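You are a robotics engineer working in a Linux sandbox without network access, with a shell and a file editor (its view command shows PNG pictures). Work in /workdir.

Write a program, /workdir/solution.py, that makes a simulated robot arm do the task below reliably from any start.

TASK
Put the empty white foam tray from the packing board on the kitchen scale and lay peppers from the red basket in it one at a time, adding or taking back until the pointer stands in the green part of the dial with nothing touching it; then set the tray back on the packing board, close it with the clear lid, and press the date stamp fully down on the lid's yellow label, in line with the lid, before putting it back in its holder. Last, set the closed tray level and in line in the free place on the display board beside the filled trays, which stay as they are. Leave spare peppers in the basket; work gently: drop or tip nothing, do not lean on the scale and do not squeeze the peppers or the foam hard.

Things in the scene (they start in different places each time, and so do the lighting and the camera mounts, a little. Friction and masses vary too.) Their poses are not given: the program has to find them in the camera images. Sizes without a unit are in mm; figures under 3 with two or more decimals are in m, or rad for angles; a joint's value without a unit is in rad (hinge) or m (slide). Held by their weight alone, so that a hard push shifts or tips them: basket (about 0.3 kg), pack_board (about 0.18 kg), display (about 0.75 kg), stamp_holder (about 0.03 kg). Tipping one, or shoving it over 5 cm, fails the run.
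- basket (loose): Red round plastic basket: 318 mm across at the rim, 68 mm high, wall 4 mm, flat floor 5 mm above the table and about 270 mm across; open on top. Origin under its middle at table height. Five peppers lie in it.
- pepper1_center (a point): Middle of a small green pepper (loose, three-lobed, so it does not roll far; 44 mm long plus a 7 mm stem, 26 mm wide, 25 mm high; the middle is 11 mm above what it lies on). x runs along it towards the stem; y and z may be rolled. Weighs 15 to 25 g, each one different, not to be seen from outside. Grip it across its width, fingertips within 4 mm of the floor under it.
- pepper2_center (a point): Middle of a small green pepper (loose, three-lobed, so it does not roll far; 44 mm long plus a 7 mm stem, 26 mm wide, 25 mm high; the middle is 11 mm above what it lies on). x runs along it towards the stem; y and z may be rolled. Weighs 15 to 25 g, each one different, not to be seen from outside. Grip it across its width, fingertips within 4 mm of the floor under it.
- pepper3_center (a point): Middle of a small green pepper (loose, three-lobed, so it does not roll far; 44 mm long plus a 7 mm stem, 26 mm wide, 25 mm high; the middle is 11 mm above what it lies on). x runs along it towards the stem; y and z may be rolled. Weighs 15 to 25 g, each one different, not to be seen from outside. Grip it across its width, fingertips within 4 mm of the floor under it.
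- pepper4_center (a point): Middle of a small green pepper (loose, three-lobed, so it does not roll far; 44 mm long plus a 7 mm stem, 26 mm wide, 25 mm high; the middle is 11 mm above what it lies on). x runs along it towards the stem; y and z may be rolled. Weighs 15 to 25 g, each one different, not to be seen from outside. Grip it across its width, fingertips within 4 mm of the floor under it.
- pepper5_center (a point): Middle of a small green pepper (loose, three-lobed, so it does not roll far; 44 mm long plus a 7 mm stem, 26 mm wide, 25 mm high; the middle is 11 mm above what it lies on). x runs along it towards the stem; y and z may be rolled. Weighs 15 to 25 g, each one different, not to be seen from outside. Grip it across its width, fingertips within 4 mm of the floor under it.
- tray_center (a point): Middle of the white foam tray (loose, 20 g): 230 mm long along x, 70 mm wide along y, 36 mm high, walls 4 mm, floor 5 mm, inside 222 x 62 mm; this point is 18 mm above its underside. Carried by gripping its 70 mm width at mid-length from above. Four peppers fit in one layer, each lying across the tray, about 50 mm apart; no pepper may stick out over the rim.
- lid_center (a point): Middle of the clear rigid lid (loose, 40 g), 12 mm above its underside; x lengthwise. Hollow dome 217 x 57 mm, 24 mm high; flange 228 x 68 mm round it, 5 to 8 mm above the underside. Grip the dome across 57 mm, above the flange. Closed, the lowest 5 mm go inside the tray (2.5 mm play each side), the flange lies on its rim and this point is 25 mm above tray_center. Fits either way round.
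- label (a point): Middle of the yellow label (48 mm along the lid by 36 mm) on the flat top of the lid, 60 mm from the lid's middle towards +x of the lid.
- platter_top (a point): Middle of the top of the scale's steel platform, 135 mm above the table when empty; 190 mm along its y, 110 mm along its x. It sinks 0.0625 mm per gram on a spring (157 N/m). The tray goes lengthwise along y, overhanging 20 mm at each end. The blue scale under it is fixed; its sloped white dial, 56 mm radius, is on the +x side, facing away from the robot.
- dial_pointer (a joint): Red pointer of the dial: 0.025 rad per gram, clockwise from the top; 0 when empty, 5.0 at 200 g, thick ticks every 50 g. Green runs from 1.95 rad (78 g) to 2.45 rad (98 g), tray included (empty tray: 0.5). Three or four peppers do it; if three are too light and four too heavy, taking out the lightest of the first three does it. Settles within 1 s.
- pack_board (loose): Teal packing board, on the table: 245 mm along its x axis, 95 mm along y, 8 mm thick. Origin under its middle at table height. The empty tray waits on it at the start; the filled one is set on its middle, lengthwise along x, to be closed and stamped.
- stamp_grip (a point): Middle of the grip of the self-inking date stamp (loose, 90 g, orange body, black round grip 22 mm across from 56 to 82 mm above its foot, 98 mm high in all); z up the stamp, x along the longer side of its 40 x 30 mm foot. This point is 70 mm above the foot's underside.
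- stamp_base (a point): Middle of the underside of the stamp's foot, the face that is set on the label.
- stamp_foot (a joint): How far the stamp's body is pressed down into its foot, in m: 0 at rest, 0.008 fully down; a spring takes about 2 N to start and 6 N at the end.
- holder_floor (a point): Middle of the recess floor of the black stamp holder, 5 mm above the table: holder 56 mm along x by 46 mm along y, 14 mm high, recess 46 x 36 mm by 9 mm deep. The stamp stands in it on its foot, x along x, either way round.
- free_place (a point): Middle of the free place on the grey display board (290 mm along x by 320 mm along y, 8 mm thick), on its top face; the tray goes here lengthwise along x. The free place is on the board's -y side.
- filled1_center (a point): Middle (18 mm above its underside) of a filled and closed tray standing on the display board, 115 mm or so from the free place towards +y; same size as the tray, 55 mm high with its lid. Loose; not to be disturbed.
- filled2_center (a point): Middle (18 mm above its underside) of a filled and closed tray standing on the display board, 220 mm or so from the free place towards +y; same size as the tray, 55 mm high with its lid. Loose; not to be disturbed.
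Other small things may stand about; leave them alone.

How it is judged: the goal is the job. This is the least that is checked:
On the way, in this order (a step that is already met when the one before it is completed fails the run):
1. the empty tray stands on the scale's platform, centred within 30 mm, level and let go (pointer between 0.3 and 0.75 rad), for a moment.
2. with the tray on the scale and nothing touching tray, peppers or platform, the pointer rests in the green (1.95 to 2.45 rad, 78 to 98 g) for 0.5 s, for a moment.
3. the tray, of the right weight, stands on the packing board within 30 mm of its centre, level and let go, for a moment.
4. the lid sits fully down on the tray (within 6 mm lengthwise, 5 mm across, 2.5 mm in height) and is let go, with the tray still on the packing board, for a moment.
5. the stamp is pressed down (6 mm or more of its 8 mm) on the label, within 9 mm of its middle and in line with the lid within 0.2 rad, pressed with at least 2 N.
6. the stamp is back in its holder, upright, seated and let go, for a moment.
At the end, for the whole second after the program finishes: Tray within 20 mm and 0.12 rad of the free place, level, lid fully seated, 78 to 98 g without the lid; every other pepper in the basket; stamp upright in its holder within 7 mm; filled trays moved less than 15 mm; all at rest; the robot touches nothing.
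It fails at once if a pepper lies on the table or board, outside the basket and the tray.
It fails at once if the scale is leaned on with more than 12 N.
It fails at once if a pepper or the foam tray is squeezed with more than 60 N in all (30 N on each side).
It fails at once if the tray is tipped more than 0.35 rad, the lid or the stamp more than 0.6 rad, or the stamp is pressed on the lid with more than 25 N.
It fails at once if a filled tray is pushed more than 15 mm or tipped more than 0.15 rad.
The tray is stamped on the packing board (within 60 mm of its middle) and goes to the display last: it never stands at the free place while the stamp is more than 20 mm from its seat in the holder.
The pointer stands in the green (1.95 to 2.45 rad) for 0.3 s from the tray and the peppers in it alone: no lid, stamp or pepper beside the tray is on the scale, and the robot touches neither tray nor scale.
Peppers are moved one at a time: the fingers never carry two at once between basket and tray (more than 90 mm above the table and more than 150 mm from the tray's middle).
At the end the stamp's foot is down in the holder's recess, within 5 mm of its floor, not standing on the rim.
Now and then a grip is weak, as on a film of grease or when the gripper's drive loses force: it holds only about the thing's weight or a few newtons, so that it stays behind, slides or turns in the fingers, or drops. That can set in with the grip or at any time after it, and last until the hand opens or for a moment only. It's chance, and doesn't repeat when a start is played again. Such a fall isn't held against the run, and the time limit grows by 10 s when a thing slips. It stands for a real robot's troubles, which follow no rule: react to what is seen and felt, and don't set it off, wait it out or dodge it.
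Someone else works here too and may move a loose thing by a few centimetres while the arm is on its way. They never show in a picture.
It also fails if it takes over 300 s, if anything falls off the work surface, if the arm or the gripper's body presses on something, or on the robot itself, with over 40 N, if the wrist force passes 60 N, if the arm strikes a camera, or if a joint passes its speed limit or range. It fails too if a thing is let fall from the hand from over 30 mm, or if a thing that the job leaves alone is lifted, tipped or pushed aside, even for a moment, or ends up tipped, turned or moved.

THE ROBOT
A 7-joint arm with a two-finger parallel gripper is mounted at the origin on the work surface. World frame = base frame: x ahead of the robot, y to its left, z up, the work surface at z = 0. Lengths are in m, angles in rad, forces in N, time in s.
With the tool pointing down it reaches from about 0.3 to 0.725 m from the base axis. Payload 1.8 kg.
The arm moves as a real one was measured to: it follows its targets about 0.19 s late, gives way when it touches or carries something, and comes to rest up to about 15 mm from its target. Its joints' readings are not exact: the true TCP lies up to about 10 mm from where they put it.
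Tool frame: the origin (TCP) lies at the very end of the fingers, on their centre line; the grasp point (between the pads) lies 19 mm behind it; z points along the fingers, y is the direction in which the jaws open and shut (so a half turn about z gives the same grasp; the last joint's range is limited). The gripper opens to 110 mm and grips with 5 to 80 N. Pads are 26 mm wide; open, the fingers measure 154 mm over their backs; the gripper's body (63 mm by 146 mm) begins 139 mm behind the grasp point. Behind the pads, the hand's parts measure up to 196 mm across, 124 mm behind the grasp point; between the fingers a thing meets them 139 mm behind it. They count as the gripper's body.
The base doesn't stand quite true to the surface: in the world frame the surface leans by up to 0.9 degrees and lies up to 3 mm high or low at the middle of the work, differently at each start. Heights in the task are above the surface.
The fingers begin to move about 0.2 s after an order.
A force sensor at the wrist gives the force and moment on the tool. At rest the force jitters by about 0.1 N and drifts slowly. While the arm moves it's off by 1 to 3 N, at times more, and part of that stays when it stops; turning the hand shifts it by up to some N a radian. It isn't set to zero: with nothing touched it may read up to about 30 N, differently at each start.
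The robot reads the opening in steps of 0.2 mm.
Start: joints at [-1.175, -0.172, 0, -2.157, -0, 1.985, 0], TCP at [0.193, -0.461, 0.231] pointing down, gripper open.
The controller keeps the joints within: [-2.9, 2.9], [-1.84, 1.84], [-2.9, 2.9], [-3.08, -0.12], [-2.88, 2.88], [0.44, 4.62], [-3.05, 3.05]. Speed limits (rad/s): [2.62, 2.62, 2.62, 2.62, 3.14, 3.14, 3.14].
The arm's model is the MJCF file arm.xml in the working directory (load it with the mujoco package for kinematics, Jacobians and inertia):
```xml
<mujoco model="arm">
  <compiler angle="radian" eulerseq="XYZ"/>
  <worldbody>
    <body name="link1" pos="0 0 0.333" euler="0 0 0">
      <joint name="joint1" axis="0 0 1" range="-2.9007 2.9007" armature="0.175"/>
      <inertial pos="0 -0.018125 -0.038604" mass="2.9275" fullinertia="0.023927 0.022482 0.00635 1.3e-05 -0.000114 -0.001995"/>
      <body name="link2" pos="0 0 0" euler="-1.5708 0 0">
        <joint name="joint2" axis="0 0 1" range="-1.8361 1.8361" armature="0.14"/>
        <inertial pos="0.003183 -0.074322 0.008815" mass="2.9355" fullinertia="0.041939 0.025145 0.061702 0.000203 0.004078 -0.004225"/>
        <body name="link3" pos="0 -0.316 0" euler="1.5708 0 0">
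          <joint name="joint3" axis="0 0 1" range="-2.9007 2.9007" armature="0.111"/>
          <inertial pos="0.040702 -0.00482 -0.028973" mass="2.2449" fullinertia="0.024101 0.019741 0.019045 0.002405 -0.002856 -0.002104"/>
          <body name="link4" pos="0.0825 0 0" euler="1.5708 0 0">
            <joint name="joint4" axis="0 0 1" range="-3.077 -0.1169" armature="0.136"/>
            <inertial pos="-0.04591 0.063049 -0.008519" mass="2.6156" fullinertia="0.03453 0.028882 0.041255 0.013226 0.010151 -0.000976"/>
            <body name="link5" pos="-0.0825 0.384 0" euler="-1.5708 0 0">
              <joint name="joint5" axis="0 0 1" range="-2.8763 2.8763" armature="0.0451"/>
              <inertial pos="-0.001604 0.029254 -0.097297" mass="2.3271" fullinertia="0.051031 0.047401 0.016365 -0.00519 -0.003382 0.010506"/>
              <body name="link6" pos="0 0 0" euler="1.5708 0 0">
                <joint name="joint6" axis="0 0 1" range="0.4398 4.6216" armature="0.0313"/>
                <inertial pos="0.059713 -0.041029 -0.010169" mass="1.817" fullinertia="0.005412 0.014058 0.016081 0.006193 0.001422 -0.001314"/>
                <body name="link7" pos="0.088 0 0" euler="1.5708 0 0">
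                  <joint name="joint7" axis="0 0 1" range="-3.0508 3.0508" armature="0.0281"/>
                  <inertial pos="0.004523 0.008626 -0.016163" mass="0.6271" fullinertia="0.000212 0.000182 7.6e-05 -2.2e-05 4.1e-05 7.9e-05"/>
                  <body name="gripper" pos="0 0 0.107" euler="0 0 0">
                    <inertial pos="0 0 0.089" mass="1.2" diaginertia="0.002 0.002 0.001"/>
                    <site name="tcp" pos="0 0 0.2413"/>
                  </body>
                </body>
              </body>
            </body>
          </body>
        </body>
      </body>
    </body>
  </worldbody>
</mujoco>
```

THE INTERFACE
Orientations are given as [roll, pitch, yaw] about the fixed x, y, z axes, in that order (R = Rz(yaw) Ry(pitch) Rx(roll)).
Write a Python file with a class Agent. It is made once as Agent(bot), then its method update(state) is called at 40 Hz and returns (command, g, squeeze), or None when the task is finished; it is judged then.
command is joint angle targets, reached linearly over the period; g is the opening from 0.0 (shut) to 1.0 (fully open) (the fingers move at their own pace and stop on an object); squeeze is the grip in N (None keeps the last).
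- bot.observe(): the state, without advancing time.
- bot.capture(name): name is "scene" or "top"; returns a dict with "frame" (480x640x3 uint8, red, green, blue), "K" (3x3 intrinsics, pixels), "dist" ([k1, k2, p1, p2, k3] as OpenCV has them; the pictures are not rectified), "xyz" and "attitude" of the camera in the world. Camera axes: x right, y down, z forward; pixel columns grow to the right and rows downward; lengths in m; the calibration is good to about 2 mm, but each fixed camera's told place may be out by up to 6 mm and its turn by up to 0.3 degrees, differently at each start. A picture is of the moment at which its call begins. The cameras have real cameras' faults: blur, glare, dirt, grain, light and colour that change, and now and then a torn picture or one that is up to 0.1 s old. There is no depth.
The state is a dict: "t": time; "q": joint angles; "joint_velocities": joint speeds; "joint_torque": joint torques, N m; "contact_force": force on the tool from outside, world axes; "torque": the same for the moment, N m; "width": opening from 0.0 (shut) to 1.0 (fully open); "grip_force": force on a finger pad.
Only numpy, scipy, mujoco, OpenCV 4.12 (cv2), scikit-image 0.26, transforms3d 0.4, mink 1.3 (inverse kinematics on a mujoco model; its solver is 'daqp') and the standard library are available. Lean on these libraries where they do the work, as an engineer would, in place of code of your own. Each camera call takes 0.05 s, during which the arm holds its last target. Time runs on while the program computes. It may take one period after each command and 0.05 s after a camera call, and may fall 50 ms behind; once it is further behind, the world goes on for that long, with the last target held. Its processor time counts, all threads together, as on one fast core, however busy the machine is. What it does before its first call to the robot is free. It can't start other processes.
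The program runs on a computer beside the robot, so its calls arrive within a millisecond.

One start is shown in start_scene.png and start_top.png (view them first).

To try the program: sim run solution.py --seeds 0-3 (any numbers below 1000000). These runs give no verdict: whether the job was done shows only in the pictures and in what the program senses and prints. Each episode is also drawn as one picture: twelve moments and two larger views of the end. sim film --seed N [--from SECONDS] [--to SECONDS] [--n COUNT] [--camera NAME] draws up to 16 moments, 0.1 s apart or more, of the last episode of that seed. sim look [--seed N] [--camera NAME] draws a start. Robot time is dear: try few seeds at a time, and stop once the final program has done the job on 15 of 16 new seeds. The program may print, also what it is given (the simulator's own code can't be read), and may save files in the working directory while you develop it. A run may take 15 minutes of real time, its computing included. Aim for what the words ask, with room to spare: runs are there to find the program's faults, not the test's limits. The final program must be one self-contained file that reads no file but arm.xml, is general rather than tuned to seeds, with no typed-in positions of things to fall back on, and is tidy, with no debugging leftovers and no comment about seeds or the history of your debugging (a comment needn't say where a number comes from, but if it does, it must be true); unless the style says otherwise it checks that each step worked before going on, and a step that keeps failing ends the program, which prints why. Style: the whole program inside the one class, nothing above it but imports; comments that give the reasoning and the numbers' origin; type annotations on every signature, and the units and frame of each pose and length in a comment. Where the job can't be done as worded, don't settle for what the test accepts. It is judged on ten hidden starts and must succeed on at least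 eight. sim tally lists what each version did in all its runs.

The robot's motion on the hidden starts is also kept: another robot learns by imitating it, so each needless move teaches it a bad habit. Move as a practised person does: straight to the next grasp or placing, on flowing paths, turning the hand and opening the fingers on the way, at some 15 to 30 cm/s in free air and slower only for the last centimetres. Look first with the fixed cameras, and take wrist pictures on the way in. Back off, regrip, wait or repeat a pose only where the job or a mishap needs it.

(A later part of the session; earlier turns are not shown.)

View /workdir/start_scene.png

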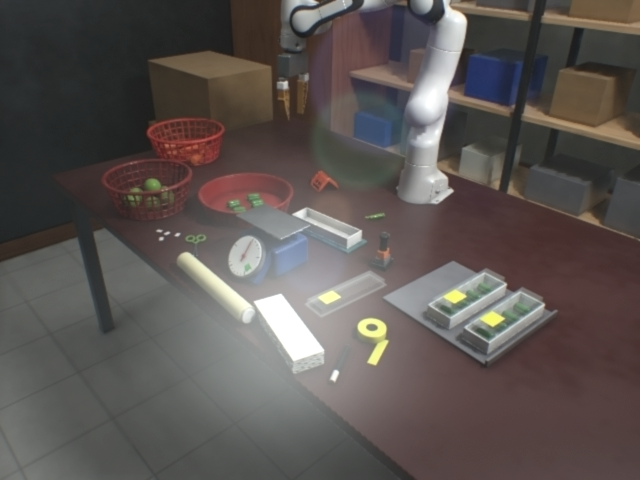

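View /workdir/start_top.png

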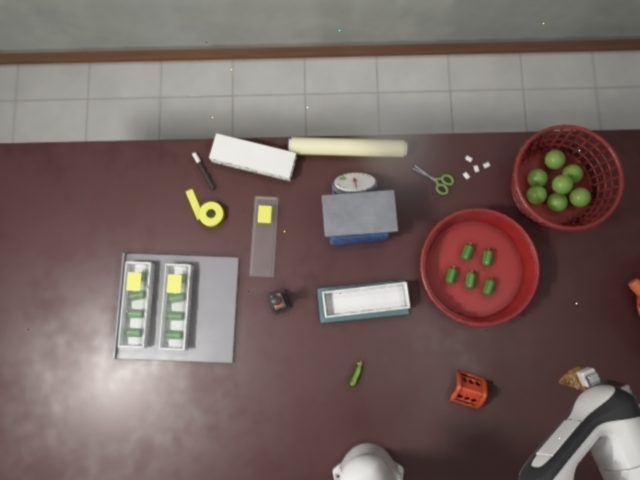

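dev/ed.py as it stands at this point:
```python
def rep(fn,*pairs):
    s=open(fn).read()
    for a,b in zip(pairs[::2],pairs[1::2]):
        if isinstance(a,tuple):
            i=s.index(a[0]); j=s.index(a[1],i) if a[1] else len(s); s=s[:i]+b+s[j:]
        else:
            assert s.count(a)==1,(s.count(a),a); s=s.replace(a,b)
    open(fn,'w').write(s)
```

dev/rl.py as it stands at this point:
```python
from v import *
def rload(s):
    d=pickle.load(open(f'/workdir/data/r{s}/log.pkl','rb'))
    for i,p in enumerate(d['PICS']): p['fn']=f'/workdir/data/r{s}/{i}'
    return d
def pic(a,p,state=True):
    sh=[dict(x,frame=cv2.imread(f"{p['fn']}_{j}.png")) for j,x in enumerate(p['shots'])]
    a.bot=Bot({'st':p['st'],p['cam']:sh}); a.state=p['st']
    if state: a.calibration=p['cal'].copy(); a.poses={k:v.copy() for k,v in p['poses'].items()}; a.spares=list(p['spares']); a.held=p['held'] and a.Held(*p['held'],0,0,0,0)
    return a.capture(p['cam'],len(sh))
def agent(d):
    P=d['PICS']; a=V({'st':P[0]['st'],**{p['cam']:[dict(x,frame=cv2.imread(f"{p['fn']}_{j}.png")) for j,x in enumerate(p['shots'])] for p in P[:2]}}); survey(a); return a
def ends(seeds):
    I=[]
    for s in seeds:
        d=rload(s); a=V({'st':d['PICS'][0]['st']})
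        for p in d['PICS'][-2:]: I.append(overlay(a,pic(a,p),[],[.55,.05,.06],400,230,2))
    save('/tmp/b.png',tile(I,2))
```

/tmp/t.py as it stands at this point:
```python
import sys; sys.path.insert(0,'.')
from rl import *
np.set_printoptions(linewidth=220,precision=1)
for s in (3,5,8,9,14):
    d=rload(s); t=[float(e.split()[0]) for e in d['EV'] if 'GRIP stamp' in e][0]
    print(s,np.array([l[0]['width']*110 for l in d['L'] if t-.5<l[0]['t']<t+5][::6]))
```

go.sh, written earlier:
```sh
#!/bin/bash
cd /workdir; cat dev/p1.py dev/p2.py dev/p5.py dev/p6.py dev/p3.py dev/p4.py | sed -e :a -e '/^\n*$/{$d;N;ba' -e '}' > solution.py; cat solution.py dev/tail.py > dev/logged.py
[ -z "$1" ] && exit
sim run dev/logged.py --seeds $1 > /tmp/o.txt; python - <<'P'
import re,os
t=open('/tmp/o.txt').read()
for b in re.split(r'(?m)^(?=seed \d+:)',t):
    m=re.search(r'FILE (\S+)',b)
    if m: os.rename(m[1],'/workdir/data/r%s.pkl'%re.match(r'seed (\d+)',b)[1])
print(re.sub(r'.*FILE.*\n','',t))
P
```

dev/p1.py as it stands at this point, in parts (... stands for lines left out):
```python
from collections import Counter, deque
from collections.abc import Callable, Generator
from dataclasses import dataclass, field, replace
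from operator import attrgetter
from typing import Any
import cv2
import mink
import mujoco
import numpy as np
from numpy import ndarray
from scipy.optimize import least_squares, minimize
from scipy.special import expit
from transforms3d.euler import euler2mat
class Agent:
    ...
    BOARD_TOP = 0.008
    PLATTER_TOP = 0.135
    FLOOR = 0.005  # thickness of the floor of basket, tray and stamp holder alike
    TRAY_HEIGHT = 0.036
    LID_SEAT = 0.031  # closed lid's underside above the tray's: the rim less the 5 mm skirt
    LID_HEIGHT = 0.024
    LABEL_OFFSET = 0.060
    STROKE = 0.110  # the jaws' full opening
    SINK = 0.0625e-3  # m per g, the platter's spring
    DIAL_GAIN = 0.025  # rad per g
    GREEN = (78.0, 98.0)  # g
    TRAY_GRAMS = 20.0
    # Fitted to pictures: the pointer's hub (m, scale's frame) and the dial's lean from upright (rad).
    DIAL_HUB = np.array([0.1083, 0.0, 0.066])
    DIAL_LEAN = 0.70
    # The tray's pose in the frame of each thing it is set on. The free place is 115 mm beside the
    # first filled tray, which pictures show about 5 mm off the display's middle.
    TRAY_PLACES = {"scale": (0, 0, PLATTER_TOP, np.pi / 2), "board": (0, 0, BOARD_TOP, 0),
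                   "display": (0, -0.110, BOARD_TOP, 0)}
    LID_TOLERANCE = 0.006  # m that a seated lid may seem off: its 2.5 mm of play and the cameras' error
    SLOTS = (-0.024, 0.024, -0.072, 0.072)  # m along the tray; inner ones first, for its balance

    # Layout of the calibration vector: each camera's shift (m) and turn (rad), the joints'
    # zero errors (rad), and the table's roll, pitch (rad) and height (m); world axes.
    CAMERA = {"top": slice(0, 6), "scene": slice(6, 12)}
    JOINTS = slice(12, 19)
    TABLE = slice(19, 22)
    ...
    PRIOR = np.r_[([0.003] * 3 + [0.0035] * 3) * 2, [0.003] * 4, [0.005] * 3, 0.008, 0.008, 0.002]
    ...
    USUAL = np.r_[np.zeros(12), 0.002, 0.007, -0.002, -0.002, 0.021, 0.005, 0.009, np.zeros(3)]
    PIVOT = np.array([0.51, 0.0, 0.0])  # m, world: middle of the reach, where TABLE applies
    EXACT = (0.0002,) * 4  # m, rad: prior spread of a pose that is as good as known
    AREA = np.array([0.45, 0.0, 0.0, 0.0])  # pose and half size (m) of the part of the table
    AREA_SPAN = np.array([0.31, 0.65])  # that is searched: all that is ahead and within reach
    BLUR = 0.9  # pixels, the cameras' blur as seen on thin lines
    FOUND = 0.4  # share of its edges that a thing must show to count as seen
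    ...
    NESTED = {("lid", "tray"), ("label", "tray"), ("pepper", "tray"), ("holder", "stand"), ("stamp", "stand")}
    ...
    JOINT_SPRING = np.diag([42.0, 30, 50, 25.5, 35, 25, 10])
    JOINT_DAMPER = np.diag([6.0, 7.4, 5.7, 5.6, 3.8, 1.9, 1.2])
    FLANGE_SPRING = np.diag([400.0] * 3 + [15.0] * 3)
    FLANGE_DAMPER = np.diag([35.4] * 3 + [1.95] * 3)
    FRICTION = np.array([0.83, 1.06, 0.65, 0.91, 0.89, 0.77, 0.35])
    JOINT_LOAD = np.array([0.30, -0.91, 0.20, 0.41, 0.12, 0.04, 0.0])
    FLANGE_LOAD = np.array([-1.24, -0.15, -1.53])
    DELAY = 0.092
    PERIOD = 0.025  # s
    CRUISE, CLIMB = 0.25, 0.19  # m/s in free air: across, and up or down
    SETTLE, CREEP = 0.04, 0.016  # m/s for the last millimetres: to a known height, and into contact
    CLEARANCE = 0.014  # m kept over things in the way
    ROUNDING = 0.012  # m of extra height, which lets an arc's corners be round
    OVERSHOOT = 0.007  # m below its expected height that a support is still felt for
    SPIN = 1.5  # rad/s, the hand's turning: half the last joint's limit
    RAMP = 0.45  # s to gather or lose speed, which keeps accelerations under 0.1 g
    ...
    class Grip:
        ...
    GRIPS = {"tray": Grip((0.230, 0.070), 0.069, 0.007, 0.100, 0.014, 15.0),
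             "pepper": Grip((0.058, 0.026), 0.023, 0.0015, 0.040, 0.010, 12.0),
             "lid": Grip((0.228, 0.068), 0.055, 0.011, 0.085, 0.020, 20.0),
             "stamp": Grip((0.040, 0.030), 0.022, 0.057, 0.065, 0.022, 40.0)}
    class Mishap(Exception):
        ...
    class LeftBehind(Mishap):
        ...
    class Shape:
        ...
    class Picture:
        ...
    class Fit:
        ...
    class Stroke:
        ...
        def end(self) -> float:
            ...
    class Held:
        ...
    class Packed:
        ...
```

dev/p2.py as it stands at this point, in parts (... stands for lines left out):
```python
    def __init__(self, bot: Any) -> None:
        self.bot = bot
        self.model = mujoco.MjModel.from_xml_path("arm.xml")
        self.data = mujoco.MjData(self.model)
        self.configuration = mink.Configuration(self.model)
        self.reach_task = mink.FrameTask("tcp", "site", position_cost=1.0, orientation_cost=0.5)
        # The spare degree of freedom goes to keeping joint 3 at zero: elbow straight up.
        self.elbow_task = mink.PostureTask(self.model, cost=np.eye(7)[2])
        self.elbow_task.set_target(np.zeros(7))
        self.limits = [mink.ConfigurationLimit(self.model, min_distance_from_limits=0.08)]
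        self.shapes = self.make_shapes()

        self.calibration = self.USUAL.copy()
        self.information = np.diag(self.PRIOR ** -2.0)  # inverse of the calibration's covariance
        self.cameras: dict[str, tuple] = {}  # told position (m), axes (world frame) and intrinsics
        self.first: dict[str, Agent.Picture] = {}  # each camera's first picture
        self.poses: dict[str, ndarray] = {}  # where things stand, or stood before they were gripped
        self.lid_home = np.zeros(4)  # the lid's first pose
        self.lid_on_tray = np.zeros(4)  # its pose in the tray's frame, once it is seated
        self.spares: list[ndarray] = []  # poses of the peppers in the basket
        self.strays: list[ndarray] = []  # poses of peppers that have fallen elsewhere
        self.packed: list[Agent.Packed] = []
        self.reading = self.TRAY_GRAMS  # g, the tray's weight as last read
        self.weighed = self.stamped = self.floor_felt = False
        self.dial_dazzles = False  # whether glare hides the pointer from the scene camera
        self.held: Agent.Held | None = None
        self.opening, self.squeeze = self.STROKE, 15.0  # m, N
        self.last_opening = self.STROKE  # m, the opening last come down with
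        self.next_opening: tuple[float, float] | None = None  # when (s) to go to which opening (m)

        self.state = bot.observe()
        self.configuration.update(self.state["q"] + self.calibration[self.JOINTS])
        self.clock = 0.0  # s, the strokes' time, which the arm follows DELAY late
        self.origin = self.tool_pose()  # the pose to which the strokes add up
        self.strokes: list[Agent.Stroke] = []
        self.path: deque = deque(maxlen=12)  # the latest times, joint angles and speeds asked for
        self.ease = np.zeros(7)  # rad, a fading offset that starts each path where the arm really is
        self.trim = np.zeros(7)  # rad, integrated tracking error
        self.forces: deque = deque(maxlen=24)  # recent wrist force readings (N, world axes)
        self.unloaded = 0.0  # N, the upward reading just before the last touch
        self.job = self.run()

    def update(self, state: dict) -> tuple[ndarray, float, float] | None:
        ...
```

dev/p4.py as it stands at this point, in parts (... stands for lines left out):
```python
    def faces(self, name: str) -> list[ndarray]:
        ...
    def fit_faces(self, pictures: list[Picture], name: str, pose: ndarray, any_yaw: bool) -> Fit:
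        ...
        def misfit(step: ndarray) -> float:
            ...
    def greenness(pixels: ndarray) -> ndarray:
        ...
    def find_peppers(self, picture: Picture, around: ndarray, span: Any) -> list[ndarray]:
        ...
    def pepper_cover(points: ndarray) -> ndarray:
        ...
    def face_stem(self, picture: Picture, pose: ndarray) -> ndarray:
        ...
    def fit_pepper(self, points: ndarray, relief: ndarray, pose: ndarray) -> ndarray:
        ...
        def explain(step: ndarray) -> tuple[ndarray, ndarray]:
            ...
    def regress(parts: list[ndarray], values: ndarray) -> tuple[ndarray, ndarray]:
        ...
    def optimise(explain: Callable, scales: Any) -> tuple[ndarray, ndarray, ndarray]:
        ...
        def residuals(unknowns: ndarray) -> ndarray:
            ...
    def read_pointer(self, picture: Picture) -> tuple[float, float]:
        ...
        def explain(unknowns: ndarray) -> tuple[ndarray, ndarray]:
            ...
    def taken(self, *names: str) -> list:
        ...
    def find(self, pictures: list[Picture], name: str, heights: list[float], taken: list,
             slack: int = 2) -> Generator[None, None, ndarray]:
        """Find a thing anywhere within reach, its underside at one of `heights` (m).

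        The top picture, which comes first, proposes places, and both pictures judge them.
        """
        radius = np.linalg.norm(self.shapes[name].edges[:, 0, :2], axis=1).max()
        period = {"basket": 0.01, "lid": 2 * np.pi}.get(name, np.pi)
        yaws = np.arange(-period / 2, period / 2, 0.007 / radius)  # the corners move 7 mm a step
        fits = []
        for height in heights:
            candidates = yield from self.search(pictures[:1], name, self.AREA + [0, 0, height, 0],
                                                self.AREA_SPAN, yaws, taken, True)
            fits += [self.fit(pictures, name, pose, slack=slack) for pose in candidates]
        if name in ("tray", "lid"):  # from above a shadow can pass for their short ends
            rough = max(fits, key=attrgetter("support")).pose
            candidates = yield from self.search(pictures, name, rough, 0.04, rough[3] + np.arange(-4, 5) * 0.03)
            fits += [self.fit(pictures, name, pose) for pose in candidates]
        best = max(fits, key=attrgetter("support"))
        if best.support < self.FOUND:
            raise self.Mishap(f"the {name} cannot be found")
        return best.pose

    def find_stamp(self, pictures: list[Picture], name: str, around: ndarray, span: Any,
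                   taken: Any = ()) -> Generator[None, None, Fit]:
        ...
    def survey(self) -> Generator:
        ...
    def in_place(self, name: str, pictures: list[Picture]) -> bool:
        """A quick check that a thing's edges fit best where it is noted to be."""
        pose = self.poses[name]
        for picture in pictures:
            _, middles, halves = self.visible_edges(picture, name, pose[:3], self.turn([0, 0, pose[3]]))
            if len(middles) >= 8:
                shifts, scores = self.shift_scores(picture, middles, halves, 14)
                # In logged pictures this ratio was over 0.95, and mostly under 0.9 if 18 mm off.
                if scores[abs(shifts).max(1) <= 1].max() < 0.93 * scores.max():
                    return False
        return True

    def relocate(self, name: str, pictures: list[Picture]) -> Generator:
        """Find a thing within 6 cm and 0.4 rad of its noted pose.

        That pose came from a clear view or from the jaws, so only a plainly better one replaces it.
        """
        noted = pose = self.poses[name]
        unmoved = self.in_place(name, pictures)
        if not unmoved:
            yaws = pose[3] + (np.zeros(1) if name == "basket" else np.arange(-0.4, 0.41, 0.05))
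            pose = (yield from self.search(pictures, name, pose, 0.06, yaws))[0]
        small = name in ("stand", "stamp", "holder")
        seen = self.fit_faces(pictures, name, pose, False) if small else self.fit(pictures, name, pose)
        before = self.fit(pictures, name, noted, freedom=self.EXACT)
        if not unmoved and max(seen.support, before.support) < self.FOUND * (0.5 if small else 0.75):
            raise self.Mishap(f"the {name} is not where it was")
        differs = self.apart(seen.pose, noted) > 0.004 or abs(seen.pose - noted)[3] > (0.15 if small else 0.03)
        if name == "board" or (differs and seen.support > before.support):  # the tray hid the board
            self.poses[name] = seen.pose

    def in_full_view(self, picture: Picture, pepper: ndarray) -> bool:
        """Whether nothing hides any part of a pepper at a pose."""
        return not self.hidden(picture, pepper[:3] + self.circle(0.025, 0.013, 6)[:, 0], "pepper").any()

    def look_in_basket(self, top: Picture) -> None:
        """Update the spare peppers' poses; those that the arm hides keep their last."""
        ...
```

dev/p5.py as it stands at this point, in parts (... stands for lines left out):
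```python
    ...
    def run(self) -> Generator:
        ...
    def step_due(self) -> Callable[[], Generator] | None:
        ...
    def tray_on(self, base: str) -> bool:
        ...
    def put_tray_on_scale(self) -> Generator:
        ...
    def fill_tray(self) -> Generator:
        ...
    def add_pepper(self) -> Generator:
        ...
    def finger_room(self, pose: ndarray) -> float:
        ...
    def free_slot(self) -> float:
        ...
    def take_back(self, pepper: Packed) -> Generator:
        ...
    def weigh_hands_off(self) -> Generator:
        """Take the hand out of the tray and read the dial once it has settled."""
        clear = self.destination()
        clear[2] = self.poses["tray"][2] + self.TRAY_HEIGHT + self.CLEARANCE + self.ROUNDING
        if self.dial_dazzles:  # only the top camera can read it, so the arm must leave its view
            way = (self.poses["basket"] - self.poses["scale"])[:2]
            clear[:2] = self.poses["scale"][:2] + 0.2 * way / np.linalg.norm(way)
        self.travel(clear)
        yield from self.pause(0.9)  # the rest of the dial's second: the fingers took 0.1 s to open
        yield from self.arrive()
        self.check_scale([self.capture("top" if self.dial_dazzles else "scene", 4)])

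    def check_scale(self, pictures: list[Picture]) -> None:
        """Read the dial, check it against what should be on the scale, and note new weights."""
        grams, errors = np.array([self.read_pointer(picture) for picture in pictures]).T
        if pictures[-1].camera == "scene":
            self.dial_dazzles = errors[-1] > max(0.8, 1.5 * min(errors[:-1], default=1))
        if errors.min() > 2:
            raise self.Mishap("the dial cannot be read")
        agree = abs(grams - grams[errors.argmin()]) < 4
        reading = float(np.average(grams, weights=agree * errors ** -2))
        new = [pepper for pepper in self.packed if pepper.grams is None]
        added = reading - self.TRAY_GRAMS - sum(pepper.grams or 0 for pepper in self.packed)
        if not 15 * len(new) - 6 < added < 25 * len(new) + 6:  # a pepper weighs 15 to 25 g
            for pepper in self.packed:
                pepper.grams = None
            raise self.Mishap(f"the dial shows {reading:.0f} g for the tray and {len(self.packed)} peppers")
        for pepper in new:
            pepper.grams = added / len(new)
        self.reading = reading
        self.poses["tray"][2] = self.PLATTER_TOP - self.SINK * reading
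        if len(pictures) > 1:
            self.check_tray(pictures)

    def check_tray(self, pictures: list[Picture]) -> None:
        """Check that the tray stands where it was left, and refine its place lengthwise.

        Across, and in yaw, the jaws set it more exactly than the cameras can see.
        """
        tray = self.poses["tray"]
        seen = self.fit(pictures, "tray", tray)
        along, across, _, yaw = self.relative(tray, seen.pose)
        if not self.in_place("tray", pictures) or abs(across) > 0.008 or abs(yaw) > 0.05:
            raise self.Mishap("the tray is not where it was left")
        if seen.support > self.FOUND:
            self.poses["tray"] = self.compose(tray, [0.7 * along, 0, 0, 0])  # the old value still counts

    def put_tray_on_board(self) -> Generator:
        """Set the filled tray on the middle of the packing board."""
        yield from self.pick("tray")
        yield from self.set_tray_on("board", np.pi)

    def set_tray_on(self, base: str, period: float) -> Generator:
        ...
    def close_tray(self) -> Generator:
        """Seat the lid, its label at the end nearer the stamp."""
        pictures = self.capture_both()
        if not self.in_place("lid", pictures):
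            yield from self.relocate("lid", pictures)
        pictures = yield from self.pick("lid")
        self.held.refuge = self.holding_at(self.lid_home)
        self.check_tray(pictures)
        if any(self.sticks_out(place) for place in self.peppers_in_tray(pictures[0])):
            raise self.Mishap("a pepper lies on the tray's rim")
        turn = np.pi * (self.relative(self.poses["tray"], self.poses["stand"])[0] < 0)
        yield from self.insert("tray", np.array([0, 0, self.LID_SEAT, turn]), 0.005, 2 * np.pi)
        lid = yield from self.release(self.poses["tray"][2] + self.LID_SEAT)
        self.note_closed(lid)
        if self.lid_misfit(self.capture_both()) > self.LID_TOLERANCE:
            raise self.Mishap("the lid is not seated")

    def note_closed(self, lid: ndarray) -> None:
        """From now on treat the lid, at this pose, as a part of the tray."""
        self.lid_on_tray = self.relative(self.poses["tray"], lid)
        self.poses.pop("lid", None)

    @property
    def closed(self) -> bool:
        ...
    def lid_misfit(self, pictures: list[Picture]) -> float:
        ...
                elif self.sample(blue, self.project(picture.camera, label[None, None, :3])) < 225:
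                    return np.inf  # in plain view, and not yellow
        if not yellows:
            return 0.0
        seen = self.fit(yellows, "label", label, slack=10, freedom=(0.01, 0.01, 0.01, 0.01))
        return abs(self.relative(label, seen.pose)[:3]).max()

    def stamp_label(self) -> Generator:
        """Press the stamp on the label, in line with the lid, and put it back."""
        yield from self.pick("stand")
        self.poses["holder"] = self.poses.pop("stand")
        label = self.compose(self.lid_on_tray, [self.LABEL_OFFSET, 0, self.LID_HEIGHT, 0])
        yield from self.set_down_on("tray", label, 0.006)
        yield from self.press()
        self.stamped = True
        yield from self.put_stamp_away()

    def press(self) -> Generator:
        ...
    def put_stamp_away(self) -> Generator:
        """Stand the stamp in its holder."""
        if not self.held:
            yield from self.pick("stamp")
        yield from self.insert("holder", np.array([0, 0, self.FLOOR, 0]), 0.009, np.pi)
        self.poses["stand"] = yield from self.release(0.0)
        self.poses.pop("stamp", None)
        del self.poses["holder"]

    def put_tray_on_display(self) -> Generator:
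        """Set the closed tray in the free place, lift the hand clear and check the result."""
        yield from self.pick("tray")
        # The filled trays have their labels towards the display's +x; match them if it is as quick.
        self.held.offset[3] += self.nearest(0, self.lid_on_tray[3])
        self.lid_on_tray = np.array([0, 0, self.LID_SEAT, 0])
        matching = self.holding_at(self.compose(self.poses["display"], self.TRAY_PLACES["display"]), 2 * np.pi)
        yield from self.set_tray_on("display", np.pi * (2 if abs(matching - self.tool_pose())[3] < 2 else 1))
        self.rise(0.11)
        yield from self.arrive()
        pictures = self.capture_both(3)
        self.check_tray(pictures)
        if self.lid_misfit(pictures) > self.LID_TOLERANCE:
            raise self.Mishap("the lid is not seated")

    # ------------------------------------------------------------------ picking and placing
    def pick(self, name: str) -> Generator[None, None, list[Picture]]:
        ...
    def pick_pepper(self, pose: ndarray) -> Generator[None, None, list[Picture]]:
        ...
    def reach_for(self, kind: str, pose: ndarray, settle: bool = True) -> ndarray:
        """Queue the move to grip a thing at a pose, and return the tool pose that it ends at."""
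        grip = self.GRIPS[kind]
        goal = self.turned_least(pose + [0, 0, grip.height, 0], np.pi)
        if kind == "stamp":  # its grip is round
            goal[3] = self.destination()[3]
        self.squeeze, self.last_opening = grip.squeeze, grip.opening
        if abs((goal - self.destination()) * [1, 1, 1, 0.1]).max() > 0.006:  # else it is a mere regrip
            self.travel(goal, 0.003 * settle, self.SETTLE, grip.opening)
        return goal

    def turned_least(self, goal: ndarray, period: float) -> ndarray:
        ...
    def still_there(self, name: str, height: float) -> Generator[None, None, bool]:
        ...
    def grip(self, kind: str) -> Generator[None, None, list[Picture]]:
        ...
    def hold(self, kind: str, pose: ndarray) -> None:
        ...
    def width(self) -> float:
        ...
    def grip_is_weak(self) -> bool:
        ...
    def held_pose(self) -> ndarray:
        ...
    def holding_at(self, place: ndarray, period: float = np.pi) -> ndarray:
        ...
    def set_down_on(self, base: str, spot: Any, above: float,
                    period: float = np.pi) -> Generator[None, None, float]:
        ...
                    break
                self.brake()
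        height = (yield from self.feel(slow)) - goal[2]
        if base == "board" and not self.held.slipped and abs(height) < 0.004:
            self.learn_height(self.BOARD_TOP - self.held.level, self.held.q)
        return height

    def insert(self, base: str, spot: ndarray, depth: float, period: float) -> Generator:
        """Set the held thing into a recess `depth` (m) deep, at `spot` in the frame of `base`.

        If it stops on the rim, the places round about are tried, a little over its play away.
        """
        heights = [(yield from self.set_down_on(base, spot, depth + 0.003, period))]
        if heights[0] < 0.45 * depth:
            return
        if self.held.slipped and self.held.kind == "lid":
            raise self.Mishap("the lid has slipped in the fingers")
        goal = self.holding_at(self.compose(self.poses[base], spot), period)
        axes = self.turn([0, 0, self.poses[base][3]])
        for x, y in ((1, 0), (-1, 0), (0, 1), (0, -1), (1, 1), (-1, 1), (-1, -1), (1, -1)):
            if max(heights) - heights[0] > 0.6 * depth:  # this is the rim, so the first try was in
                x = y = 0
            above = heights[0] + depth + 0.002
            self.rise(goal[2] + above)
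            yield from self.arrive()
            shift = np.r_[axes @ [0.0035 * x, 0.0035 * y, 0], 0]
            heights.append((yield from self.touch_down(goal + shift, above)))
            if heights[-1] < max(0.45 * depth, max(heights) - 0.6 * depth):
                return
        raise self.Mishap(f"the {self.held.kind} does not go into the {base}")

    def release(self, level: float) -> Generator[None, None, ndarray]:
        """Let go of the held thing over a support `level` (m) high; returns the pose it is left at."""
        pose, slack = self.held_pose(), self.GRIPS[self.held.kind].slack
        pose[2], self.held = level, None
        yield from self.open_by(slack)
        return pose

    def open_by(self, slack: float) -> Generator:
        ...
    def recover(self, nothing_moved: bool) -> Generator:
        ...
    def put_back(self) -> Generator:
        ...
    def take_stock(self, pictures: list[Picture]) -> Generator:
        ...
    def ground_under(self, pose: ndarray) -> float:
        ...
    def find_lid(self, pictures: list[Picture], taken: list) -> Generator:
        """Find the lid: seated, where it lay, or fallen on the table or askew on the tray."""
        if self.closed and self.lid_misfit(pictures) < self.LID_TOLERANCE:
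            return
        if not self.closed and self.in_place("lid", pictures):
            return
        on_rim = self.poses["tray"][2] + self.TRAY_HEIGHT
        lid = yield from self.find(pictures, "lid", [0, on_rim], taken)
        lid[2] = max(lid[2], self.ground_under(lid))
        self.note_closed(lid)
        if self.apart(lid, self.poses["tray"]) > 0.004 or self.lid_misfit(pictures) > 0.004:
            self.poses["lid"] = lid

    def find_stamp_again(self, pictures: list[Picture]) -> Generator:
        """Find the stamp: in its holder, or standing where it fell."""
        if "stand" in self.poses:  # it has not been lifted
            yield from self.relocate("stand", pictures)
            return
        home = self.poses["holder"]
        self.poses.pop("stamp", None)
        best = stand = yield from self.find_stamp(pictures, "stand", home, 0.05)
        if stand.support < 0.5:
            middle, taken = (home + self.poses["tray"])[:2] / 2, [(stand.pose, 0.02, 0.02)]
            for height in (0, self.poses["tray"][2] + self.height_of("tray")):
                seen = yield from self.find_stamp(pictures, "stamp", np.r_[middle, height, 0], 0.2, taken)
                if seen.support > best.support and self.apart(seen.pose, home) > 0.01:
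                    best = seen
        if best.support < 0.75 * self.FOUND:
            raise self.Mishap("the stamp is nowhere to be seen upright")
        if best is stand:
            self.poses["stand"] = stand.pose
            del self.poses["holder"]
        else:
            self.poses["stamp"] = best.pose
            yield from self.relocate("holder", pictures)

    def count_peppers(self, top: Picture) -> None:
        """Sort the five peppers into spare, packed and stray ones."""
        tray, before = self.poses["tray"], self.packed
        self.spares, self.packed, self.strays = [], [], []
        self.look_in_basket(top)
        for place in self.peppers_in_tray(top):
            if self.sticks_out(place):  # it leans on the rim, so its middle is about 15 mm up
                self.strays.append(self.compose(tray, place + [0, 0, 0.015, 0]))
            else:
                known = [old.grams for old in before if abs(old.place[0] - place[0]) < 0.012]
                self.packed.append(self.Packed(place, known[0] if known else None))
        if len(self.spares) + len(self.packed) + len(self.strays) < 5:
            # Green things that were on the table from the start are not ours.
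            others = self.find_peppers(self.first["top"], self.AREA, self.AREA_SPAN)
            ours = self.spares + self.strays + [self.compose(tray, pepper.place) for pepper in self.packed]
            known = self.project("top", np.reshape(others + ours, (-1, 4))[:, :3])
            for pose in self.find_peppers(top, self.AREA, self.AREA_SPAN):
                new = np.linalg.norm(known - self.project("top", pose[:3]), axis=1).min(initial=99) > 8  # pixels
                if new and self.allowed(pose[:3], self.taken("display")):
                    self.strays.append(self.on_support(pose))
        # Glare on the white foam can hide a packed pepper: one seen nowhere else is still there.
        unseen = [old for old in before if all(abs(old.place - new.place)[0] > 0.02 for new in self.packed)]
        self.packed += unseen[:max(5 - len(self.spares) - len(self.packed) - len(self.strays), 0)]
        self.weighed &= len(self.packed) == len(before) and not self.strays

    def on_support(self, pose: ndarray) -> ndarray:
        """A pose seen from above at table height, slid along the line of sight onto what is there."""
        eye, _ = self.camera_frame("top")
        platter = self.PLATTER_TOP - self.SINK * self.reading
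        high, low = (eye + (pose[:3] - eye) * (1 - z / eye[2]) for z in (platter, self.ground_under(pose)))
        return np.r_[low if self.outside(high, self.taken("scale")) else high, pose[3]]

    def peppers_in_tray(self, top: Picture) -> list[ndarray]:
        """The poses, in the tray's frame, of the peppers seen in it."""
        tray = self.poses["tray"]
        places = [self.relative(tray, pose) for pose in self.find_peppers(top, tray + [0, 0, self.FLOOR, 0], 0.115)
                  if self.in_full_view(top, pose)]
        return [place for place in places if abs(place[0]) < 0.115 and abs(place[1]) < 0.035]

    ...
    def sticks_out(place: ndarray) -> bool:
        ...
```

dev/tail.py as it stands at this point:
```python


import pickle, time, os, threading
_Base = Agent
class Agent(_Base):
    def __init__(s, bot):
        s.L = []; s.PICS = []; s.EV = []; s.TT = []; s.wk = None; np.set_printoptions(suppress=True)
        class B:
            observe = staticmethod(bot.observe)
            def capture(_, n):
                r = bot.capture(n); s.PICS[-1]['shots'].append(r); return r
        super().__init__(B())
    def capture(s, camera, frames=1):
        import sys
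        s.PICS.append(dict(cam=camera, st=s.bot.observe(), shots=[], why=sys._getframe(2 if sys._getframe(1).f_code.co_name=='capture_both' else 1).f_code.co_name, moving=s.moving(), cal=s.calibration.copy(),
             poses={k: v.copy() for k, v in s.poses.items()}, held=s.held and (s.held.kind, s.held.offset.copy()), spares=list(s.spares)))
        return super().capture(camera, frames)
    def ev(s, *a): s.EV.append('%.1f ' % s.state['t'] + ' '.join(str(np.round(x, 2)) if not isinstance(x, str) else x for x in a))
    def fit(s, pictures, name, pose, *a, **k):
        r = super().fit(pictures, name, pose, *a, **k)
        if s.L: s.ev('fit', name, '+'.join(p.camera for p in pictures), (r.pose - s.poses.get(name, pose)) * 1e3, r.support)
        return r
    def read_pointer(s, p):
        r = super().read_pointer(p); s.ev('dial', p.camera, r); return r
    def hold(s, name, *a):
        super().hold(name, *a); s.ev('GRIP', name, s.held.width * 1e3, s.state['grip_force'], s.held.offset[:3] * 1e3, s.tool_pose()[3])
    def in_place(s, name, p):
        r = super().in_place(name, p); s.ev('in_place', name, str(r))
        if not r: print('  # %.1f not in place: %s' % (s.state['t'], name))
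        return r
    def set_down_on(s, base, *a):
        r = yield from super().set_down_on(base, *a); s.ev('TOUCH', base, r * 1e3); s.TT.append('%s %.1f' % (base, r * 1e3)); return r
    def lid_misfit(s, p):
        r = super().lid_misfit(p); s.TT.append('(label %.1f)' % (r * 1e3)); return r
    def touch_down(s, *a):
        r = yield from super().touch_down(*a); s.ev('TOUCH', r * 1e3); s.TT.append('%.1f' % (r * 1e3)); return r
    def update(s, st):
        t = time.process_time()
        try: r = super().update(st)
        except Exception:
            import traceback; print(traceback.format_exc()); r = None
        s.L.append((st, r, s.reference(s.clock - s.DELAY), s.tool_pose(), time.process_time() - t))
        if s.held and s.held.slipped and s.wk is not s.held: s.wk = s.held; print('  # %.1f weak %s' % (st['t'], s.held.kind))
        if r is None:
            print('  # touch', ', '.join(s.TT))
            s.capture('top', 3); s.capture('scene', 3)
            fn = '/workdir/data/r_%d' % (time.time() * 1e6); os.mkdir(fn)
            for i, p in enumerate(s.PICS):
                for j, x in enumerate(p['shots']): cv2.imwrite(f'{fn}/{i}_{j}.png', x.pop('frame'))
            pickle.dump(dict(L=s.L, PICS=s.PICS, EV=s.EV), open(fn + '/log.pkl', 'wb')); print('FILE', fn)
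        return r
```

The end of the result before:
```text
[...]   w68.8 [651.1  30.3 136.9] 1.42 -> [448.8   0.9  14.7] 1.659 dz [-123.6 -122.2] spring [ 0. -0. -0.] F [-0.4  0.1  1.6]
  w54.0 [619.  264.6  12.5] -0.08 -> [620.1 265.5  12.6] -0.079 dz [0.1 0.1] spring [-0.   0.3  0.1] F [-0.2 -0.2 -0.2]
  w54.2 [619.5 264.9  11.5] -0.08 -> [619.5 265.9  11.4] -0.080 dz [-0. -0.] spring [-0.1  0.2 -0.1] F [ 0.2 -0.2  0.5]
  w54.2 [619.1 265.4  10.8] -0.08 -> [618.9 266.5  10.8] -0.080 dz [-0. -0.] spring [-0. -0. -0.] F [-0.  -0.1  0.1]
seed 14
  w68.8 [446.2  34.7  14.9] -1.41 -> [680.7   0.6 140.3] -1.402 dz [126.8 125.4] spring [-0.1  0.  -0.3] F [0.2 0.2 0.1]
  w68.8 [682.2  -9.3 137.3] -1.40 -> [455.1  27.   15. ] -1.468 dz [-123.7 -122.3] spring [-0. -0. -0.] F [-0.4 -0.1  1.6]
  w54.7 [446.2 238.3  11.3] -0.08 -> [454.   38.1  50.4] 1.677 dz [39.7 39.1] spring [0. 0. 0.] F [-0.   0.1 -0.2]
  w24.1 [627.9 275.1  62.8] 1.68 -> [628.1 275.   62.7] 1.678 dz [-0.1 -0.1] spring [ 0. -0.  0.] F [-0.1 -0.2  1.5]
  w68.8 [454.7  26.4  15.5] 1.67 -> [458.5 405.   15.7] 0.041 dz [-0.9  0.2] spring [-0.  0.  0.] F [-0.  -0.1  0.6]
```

```bash
cd /workdir/dev && export OMP_NUM_THREADS=1 && cat > /tmp/e.py <<'E'
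import sys; sys.path.insert(0,'.')
from ed import rep
rep('p1.py','''    LID_TOLERANCE = 0.006  # m that a seated lid may seem off: its 2.5 mm of play and the cameras' error
''','')
rep('p2.py','''        self.weighed = self.stamped = self.floor_felt = False
        self.dial_dazzles = False  # whether glare hides the pointer from the scene camera
''','''        self.weighed = self.stamped = self.floor_felt = self.lid_doubted = False
''')
rep('p4.py',('        """A quick check that a thing','    def relocate('),'''        """A quick check that a thing's edges fit best where it is noted to be.

        Glare may spoil one view, so a single picture that agrees is enough.
        """
        pose, verdicts = self.poses[name], []
        for picture in pictures:
            _, middles, halves = self.visible_edges(picture, name, pose[:3], self.turn([0, 0, pose[3]]))
            if len(middles) >= 8:
                shifts, scores = self.shift_scores(picture, middles, halves, 14)
                # In clear pictures this ratio is over 0.95, and mostly under 0.9 if 18 mm off.
                verdicts.append(scores[abs(shifts).max(1) <= 1].max() > 0.93 * scores.max())
        return any(verdicts) or not verdicts

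''',
'''            fits += [self.fit(pictures, name, pose, slack=slack) for pose in candidates]
''','''            fits += [self.fit(pictures, name, pose, slack=slack) for pose in candidates]
        if name == "lid":  # a tray has nearly the same outline, but no label
            fits = [fit for fit in fits if self.shows_yellow(pictures[0], self.label_of(fit.pose))] or fits
''',
'''    def in_full_view(''','''    def label_of(self, lid: ndarray) -> ndarray:
        """The label's pose on a lid at a pose, in the same frame."""
        return self.compose(lid, [self.LABEL_OFFSET, 0, self.LID_HEIGHT, 0])

    @staticmethod
    def yellowness(pixels: ndarray) -> ndarray:
        """How far (grey levels) both red and green exceed blue."""
        return np.minimum(pixels[..., 0], pixels[..., 1]) - pixels[..., 2]

    def shows_yellow(self, picture: Picture, pose: ndarray) -> bool:
        """Whether a yellow patch about as large as the label shows within 45 mm of a pose."""
        at = self.project(picture.camera, self.grid(pose, (15, 15), 0.003))
        yellow = self.yellowness(self.sample(picture.pixels, at))
        return np.percentile(yellow, 92) - max(np.median(yellow), -5) > max(3 * picture.grain, 12)

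    def in_full_view(''')
rep('p5.py',('        if self.dial_dazzles:  # only','    def check_scale'),'''        self.travel(clear)
        yield from self.pause(0.9)  # the rest of the dial's second: the fingers took 0.1 s to open
        pictures = [self.capture("scene", 4)]
        if self.read_pointer(pictures[0])[1] > 0.8:  # glare: let the top camera see the dial too
            way = (self.poses["basket"] - self.poses["scale"])[:2]
            clear[:2] = self.poses["scale"][:2] + 0.2 * way / np.linalg.norm(way)
            self.travel(clear)
            yield from self.arrive()
            pictures = self.capture_both(4)
        self.check_scale(pictures)

''',
('        if pictures[-1].camera == "scene":','        agree ='),'''        if errors.min() > 2:  # glare comes and goes, and a single frame may be torn
            grams, errors = np.array([self.read_pointer(picture) for picture in self.capture_both(4)]).T
        if errors.min() > 2:
            raise self.Mishap("the dial cannot be read")
''',
('        seen = self.fit(pictures, "tray", tray)','    def put_tray_on_board'),'''        if not self.in_place("tray", pictures):
            raise self.Mishap("the tray is not where it was left")
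        if not self.closed and self.apart(self.poses["lid"], tray) > 0.05:  # a lid's edges would mislead
            seen = self.fit(pictures, "tray", tray)
            if seen.support > self.FOUND:
                along = self.relative(tray, seen.pose)[0]
                self.poses["tray"] = self.compose(tray, [0.7 * along, 0, 0, 0])  # the old value still counts

''',
('        turn = np.pi * (self.relative','    def note_closed'),'''        turn = np.pi * (self.relative(self.poses["tray"], self.poses["stand"])[0] < 0)
        if self.apart(self.poses["lid"], self.poses["tray"]) < 0.05:  # it only needs setting straight
            turn = self.nearest(0, (self.poses["lid"] - self.poses["tray"])[3])
        yield from self.insert("tray", np.array([0, 0, self.LID_SEAT, turn]), 0.005)
        lid = yield from self.release(self.poses["tray"][2] + self.LID_SEAT)
        self.lid_on_tray = self.relative(self.poses["tray"], lid)
        del self.poses["lid"]  # from now on it is a part of the tray
        if not self.lid_in_place(self.capture_both()):
            raise self.Mishap("the lid is not seated")

''',
('    def note_closed','    @property'),'',
('    def lid_misfit','    def stamp_label'),'''    def lid_in_place(self, pictures: list[Picture]) -> bool:
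        """Whether the label shows where a seated lid has it, unless glare or the arm hides it."""
        seat = self.compose(self.poses["tray"], [0, 0, self.LID_SEAT, self.nearest(0, self.lid_on_tray[3])])
        label, misses = self.label_of(seat), []
        for picture in pictures:
            edges, _, _ = self.visible_edges(picture, "label", label[:3], self.turn([0, 0, label[3]]))
            if len(edges) < 8:
                continue
            if self.shows_yellow(picture, label):
                yellow = replace(picture, pixels=cv2.merge([self.yellowness(picture.pixels)] * 3), directions=None)
                misses.append(self.apart(self.fit([yellow], "label", label, slack=10).pose, label))
            elif self.sample(picture.pixels, self.project(picture.camera, label[None, None, :3])).min() < 215:
                misses.append(np.inf)  # in plain view, and not yellow
        return min(misses, default=0) < 0.008  # m: the lid's play and the cameras' error

''',
('        label = self.compose(self.lid_on_tray','        yield from self.press()'),'''        height = yield from self.set_down_on("tray", self.label_of(self.lid_on_tray), 0.007)
        if height > 0.002 and not self.held.slipped and not self.lid_doubted:  # a second opinion on the lid
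            self.lid_doubted = True
            self.poses["lid"] = self.compose(self.poses["tray"], self.lid_on_tray + [0, 0, 0.0025, 0])
            raise self.LeftBehind(f"the label stands {1000 * height:.0f} mm too high")
''',
'''0.009, np.pi)
''','''0.009)
''',
'''        if self.lid_misfit(pictures) > self.LID_TOLERANCE:
            raise self.Mishap("the lid is not seated")

    # --''','''        if not self.lid_in_place(pictures):
            raise self.Mishap("the lid is not seated")

    # --''',
('    def insert(','    def release('),'''    def insert(self, base: str, spot: ndarray, depth: float) -> Generator:
        """Set the held thing into a recess `depth` (m) deep, at the pose `spot` in the frame of `base`.

        Stopping too high means that it is on the rim, and the places round about are then tried.
        A lid with only one end on the rim swivels in the jaws and stops a mere half depth too high.
        """
        here = 0, 0  # in steps of 3.5 mm, a little more than the play; frame of `base`
        heights = {here: (yield from self.set_down_on(base, spot, depth + 0.003, 2 * np.pi))}
        goal = self.holding_at(self.compose(self.poses[base], spot), 2 * np.pi)
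        untried = [(1, 0), (-1, 0), (0, 1), (0, -1), (1, 1), (-1, 1), (-1, -1), (1, -1)]
        while heights[here] > 0.17 * depth:
            if self.held.slipped and self.held.kind == "lid":
                raise self.Mishap("the lid has slipped in the fingers")
            lowest = min(heights, key=heights.get)
            rim = max(height for place, height in heights.items() if place[1] == lowest[1])
            if rim - heights[lowest] > 0.3 * depth:  # rim and floor are both felt: no doubt is left
                if here == lowest:
                    return
                here = lowest
            elif untried:
                here = untried.pop(0)
            else:
                raise self.Mishap(f"the {self.held.kind} does not go into the {base}")
            above = heights[lowest] + depth + 0.001
            self.rise(goal[2] + above)
            yield from self.arrive()
            shift = self.turn([0, 0, self.poses[base][3]]) @ [*here, 0] * 0.0035
            heights[here] = yield from self.touch_down(goal + [*shift, 0], above)

''',
('        if self.closed and self.lid_misfit','    def find_stamp_again'),'''        if self.lid_in_place(pictures) if self.closed else self.in_place("lid", pictures[:1]):
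            return
        on_rim = self.poses["tray"][2] + self.TRAY_HEIGHT
        lid = yield from self.find(pictures, "lid", [0, on_rim], taken)
        height = self.ground_under(lid) if self.outside(lid[:3], self.taken("tray")) else on_rim
        self.poses["lid"] = self.fit(pictures, "lid", self.seen_at(lid, height)).pose

''',
('        if len(self.spares) + len(self.packed) + len(self.strays) < 5:\n            # Green','        # Glare on the white'),'''        platter = self.poses["scale"] + [0, 0, self.PLATTER_TOP - self.SINK * self.reading, 0]
        self.strays += [pose for pose in self.find_peppers(top, platter, 0.11)
                        if self.outside(pose[:3], self.taken("tray")) and not self.outside(pose[:3], self.taken("scale"))]
''',
('    def on_support(','    def peppers_in_tray'),'''    def seen_at(self, pose: ndarray, height: float) -> ndarray:
        """A pose slid along the top camera's line of sight to another height (m)."""
        eye, _ = self.camera_frame("top")
        return np.r_[eye + (pose[:3] - eye) * (eye[2] - height) / (eye[2] - pose[2]), pose[3]]

''',
'''        self.spares, self.packed, self.strays = [], [], []
''','''        self.packed, self.strays = [], []
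''',
'''        """Sort the five peppers into spare, packed and stray ones."""''','''        """Sort the five peppers into spare ones, packed ones and strays on the rim or the platter."""''')
rep('tail.py',('    def lid_misfit','    def touch_down'),'')
E
python /tmp/e.py; ./go.sh; cat > /tmp/t.py <<'E'
import sys; sys.path.insert(0,'.')
from rl import *
def Y(a,c,pose):
    y=a.yellowness(a.sample(c.pixels,a.project(c.camera,a.grid(pose,(15,15),.003)))); return '%d/%d/%d%s'%(np.percentile(y,92),np.median(y),3*c.grain,'Y' if a.shows_yellow(c,pose) else '-')
for s in range(16):
    a=V(load(s)); top,sc,_=survey(a); l=a.label_of(a.poses['lid']); t=a.label_of(a.poses['tray'])
    print(s,Y(a,top,l),Y(a,sc,l),Y(a,top,t),(a.relative(a.poses['lid'],a.fit([sc],'lid',a.poses['lid']).pose)*1e3).round(1))
for s in (3,5,8,9,11,14):
    d=rload(s); a=V({'st':d['PICS'][0]['st']}); o=[]
    for p in d['PICS']:
        if p['why']=='grip' and p['cam']=='top' and p['poses']['tray'][2]<.05 and p['st']['t']>20:
            c=pic(a,p)
            if a.apart(a.tool_pose(),a.poses['tray'])>.1: o.append(('lid' not in a.poses,*[Y(a,c,a.compose(a.poses['tray'],[x,0,.055,0])) for x in(-.06,.06)]))
    print(s,o[:3])
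E
python /tmp/t.py
```

```text
unused {'CREEP', 'Grip'}
0 70/4/7Y 66/9/20Y 0/0/7- [-1.6 -1.3 -0.  -5.2]
1 95/0/5Y 88/6/11Y -11/-14/5- [-1.4 -0.8 -0.  -2.9]
2 112/5/12Y 85/13/10Y 6/4/12- [-2.2 -3.4 -0.  -3.7]
3 89/4/8Y 85/10/13Y 0/0/8- [-1.3 -0.3 -0.   0.2]
4 100/8/6Y 97/4/13Y 3/2/6- [-2.1 -1.2 -0.  -0.4]
5 65/-9/7Y 71/10/22Y -2/-14/7- [-1.8 -3.2 -0.  -4.5]
6 104/2/13Y 43/7/16Y 0/-1/13- [ -6.7  -4.2  -0.  -15.9]
7 99/5/5Y 54/2/3Y 3/1/5- [-1.5  0.  -0.  -2.3]
8 54/1/4Y 1/0/18- 0/0/4- [ -2.8  -6.   -0.  -18.9]
9 28/6/17Y 110/6/8Y 0/0/17- [-2.4 -0.6 -0.  -1.3]
10 88/-1/8Y 38/5/12Y 0/-2/8- [-1.1 -1.3 -0.  -0.6]
11 34/3/8Y 92/4/12Y 0/0/8- [-3.8 -1.9 -0.  -0.5]
12 94/2/9Y 71/4/11Y 0/0/9- [-2.8 -0.6 -0.   2.2]
13 95/1/12Y 87/4/11Y 0/-1/12- [-3.9 -2.  -0.  -1.6]
14 96/2/8Y 78/13/23Y -1/-3/8- [ -3.5  -5.7  -0.  -39.5]
15 98/3/7Y 91/5/7Y 2/0/7- [-2.  -0.9 -0.  -2.5]
3 [(False, '3/-2/10-', '4/-2/10-'), (True, '67/5/10Y', '-1/-4/10-')]
5 [(False, '-14/-24/8-', '-21/-29/8-'), (True, '-22/-27/7-', '59/-23/7Y')]
8 [(False, '3/1/5-', '2/0/5-'), (True, '53/1/5Y', '1/0/5-')]
9 [(False, '4/0/25-', '7/0/25-'), (True, '81/0/28Y', '3/-1/28-')]
11 [(False, '0/-3/9-', '0/-1/9-'), (False, '-1/-6/9-', '0/-2/9-'), (False, '0/-2/9-', '0/-1/9-')]
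14 [(False, '0/-3/9-', '0/-4/9-'), (True, '85/-1/9Y', '-4/-6/9-')]
```

```bash
cd /workdir/dev && export OMP_NUM_THREADS=1 && cat > /tmp/e.py <<'E'
import sys; sys.path.insert(0,'.')
from ed import rep
rep('p4.py','''        if not unmoved and max(seen.support, before.support) < self.FOUND * (0.5 if small else 0.75):
            raise self.Mishap(f"the {name} is not where it was")
''','''        if not unmoved and max(seen.support, before.support) < self.FOUND * (0.5 if small else 1):
            raise self.Mishap(f"the {name} is not where it was")
        if name == "lid":  # with the top view blocked it seems a few mm off; the first pictures tell how far
            blocked = [replace(self.first[picture.camera], q=picture.q) for picture in pictures]
            clear = list(self.first.values())
            seen.pose += self.fit(clear, name, self.lid_home).pose - self.fit(blocked, name, self.lid_home).pose
''')
rep('p5.py','''        self.squeeze, self.last_opening = grip.squeeze, grip.opening
''','''        self.squeeze, self.last_opening = grip.squeeze, grip.opening
        backs = [self.compose(goal, [0, side * (grip.opening / 2 + 0.035), 0, 0])[:3] for side in (-1, 1)]
        if self.skyline(np.array(backs)).max() > goal[2] + 0.08:  # the fingers' backs would graze the scale
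            self.last_opening = grip.width + 0.017
''','self.SETTLE, grip.opening)','self.SETTLE, self.last_opening)')
E
python /tmp/e.py; ./go.sh 16-19
```

```text
unused {'CREEP', 'Grip'}
seed 16: ran (18.67 s, 3.48 s of it while the program computed)
  peaks (forces smoothed over 0.04 s; joint_speed as a share of its limit): {'wrist_N': 2.15, 'joint_speed': 0.47}; upsets: ['lid was moved 20 mm at 4.9 s']
  printed:
      # 12.1 not in place: tray
    12.1 s, fill_tray: the tray is not where it was left.
      # 14.9 not in place: display
      # 14.9 not in place: tray
      # 14.9 not in place: tray
      # 15.5 not in place: tray
      # 15.5 not in place: tray
      # 16.0 not in place: tray
      # 16.0 not in place: tray
    Giving up: the tray is not where it was left.
      # touch 2.3
seed 17: ran (84.39 s, 4.32 s of it while the program computed)
  peaks (forces smoothed over 0.04 s; joint_speed as a share of its limit): {'wrist_N': 9.41, 'joint_speed': 0.63}
  printed:
      # 31.9 weak tray
      # 44.0 weak stamp
    45.1 s, stamp_label: the grip is too weak to press the stamp.
    49.0 s, stamp_label: the fingers closed to 0 mm, not on the stamp.
      # 52.0 not in place: stand
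      # 54.0 not in place: stand
      # 54.3 not in place: stand
    56.2 s, stamp_label: the fingers closed to 0 mm, not on the stamp.
      # 59.4 not in place: stand
      # 61.4 not in place: stand
      # 61.8 not in place: stand
    63.4 s, stamp_label: the fingers closed to 0 mm, not on the stamp.
      # 66.6 not in place: stand
      # 68.6 not in place: stand
      # 69.0 not in place: stand
    70.6 s, stamp_label: the fingers closed to 0 mm, not on the stamp.
      # 73.8 not in place: stand
      # 75.8 not in place: stand
      # 76.2 not in place: stand
    78.1 s, stamp_label: the fingers closed to 0 mm, not on the stamp.
      # 81.3 not in place: stand
    Giving up: stamp_label keeps failing: the fingers closed to 0 mm, not on the stamp.
      # touch -4.3, board -6.6, tray 0.4, tray -6.4
seed 18: ran (97.58 s, 5.46 s of it while the program computed)
  peaks (forces smoothed over 0.04 s; joint_speed as a share of its limit): {'wrist_N': 23.21, 'joint_speed': 0.56}; upsets: ['lid was moved 35 mm at 7.3 s']
  printed:
      # 5.4 not in place: tray
      # 5.7 not in place: tray
    8.1 s, put_tray_on_scale: the fingers closed to 3 mm, not on the tray.
      # 10.4 not in place: tray
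      # 10.4 not in place: lid
      # 12.4 not in place: tray
      # 12.8 not in place: tray
    40.8 s, put_tray_on_board: the hand bumped into something.
      # 41.1 weak tray
    50.7 s, put_tray_on_board: the hand bumped into something.
      # 51.1 weak tray
    60.4 s, put_tray_on_board: the hand bumped into something.
      # 60.8 weak tray
    70.1 s, put_tray_on_board: the hand bumped into something.
      # 70.5 weak tray
    79.7 s, put_tray_on_board: the hand bumped into something.
      # 80.1 weak tray
      # 89.2 not in place: board
    89.3 s, put_tray_on_board: the hand bumped into something.
      # 89.8 weak tray
    Giving up: put_tray_on_board keeps failing: the hand bumped into something.
      # touch 2.1
seed 19: ran (68.77 s, 2.99 s of it while the program computed)
  peaks (forces smoothed over 0.04 s; joint_speed as a share of its limit): {'wrist_N': 9.51, 'joint_speed': 0.53}
  printed:
    46.8 s, close_tray: the lid is not seated.
      # 52.6 not in place: tray
      # 59.6 not in place: tray
    Done: 4 peppers, 96.9 g with the tray.
      # touch 2.6, board -0.6, tray 0.4, tray 0.7, holder -0.4, display -2.2
seed 16 drawn, picture: /workdir/pics/film_44_16.png
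seed 17 drawn, picture: /workdir/pics/film_44_17.png
seed 18 drawn, picture: /workdir/pics/film_44_18.png
seed 19 drawn, picture: /workdir/pics/film_44_19.png
4 run
```

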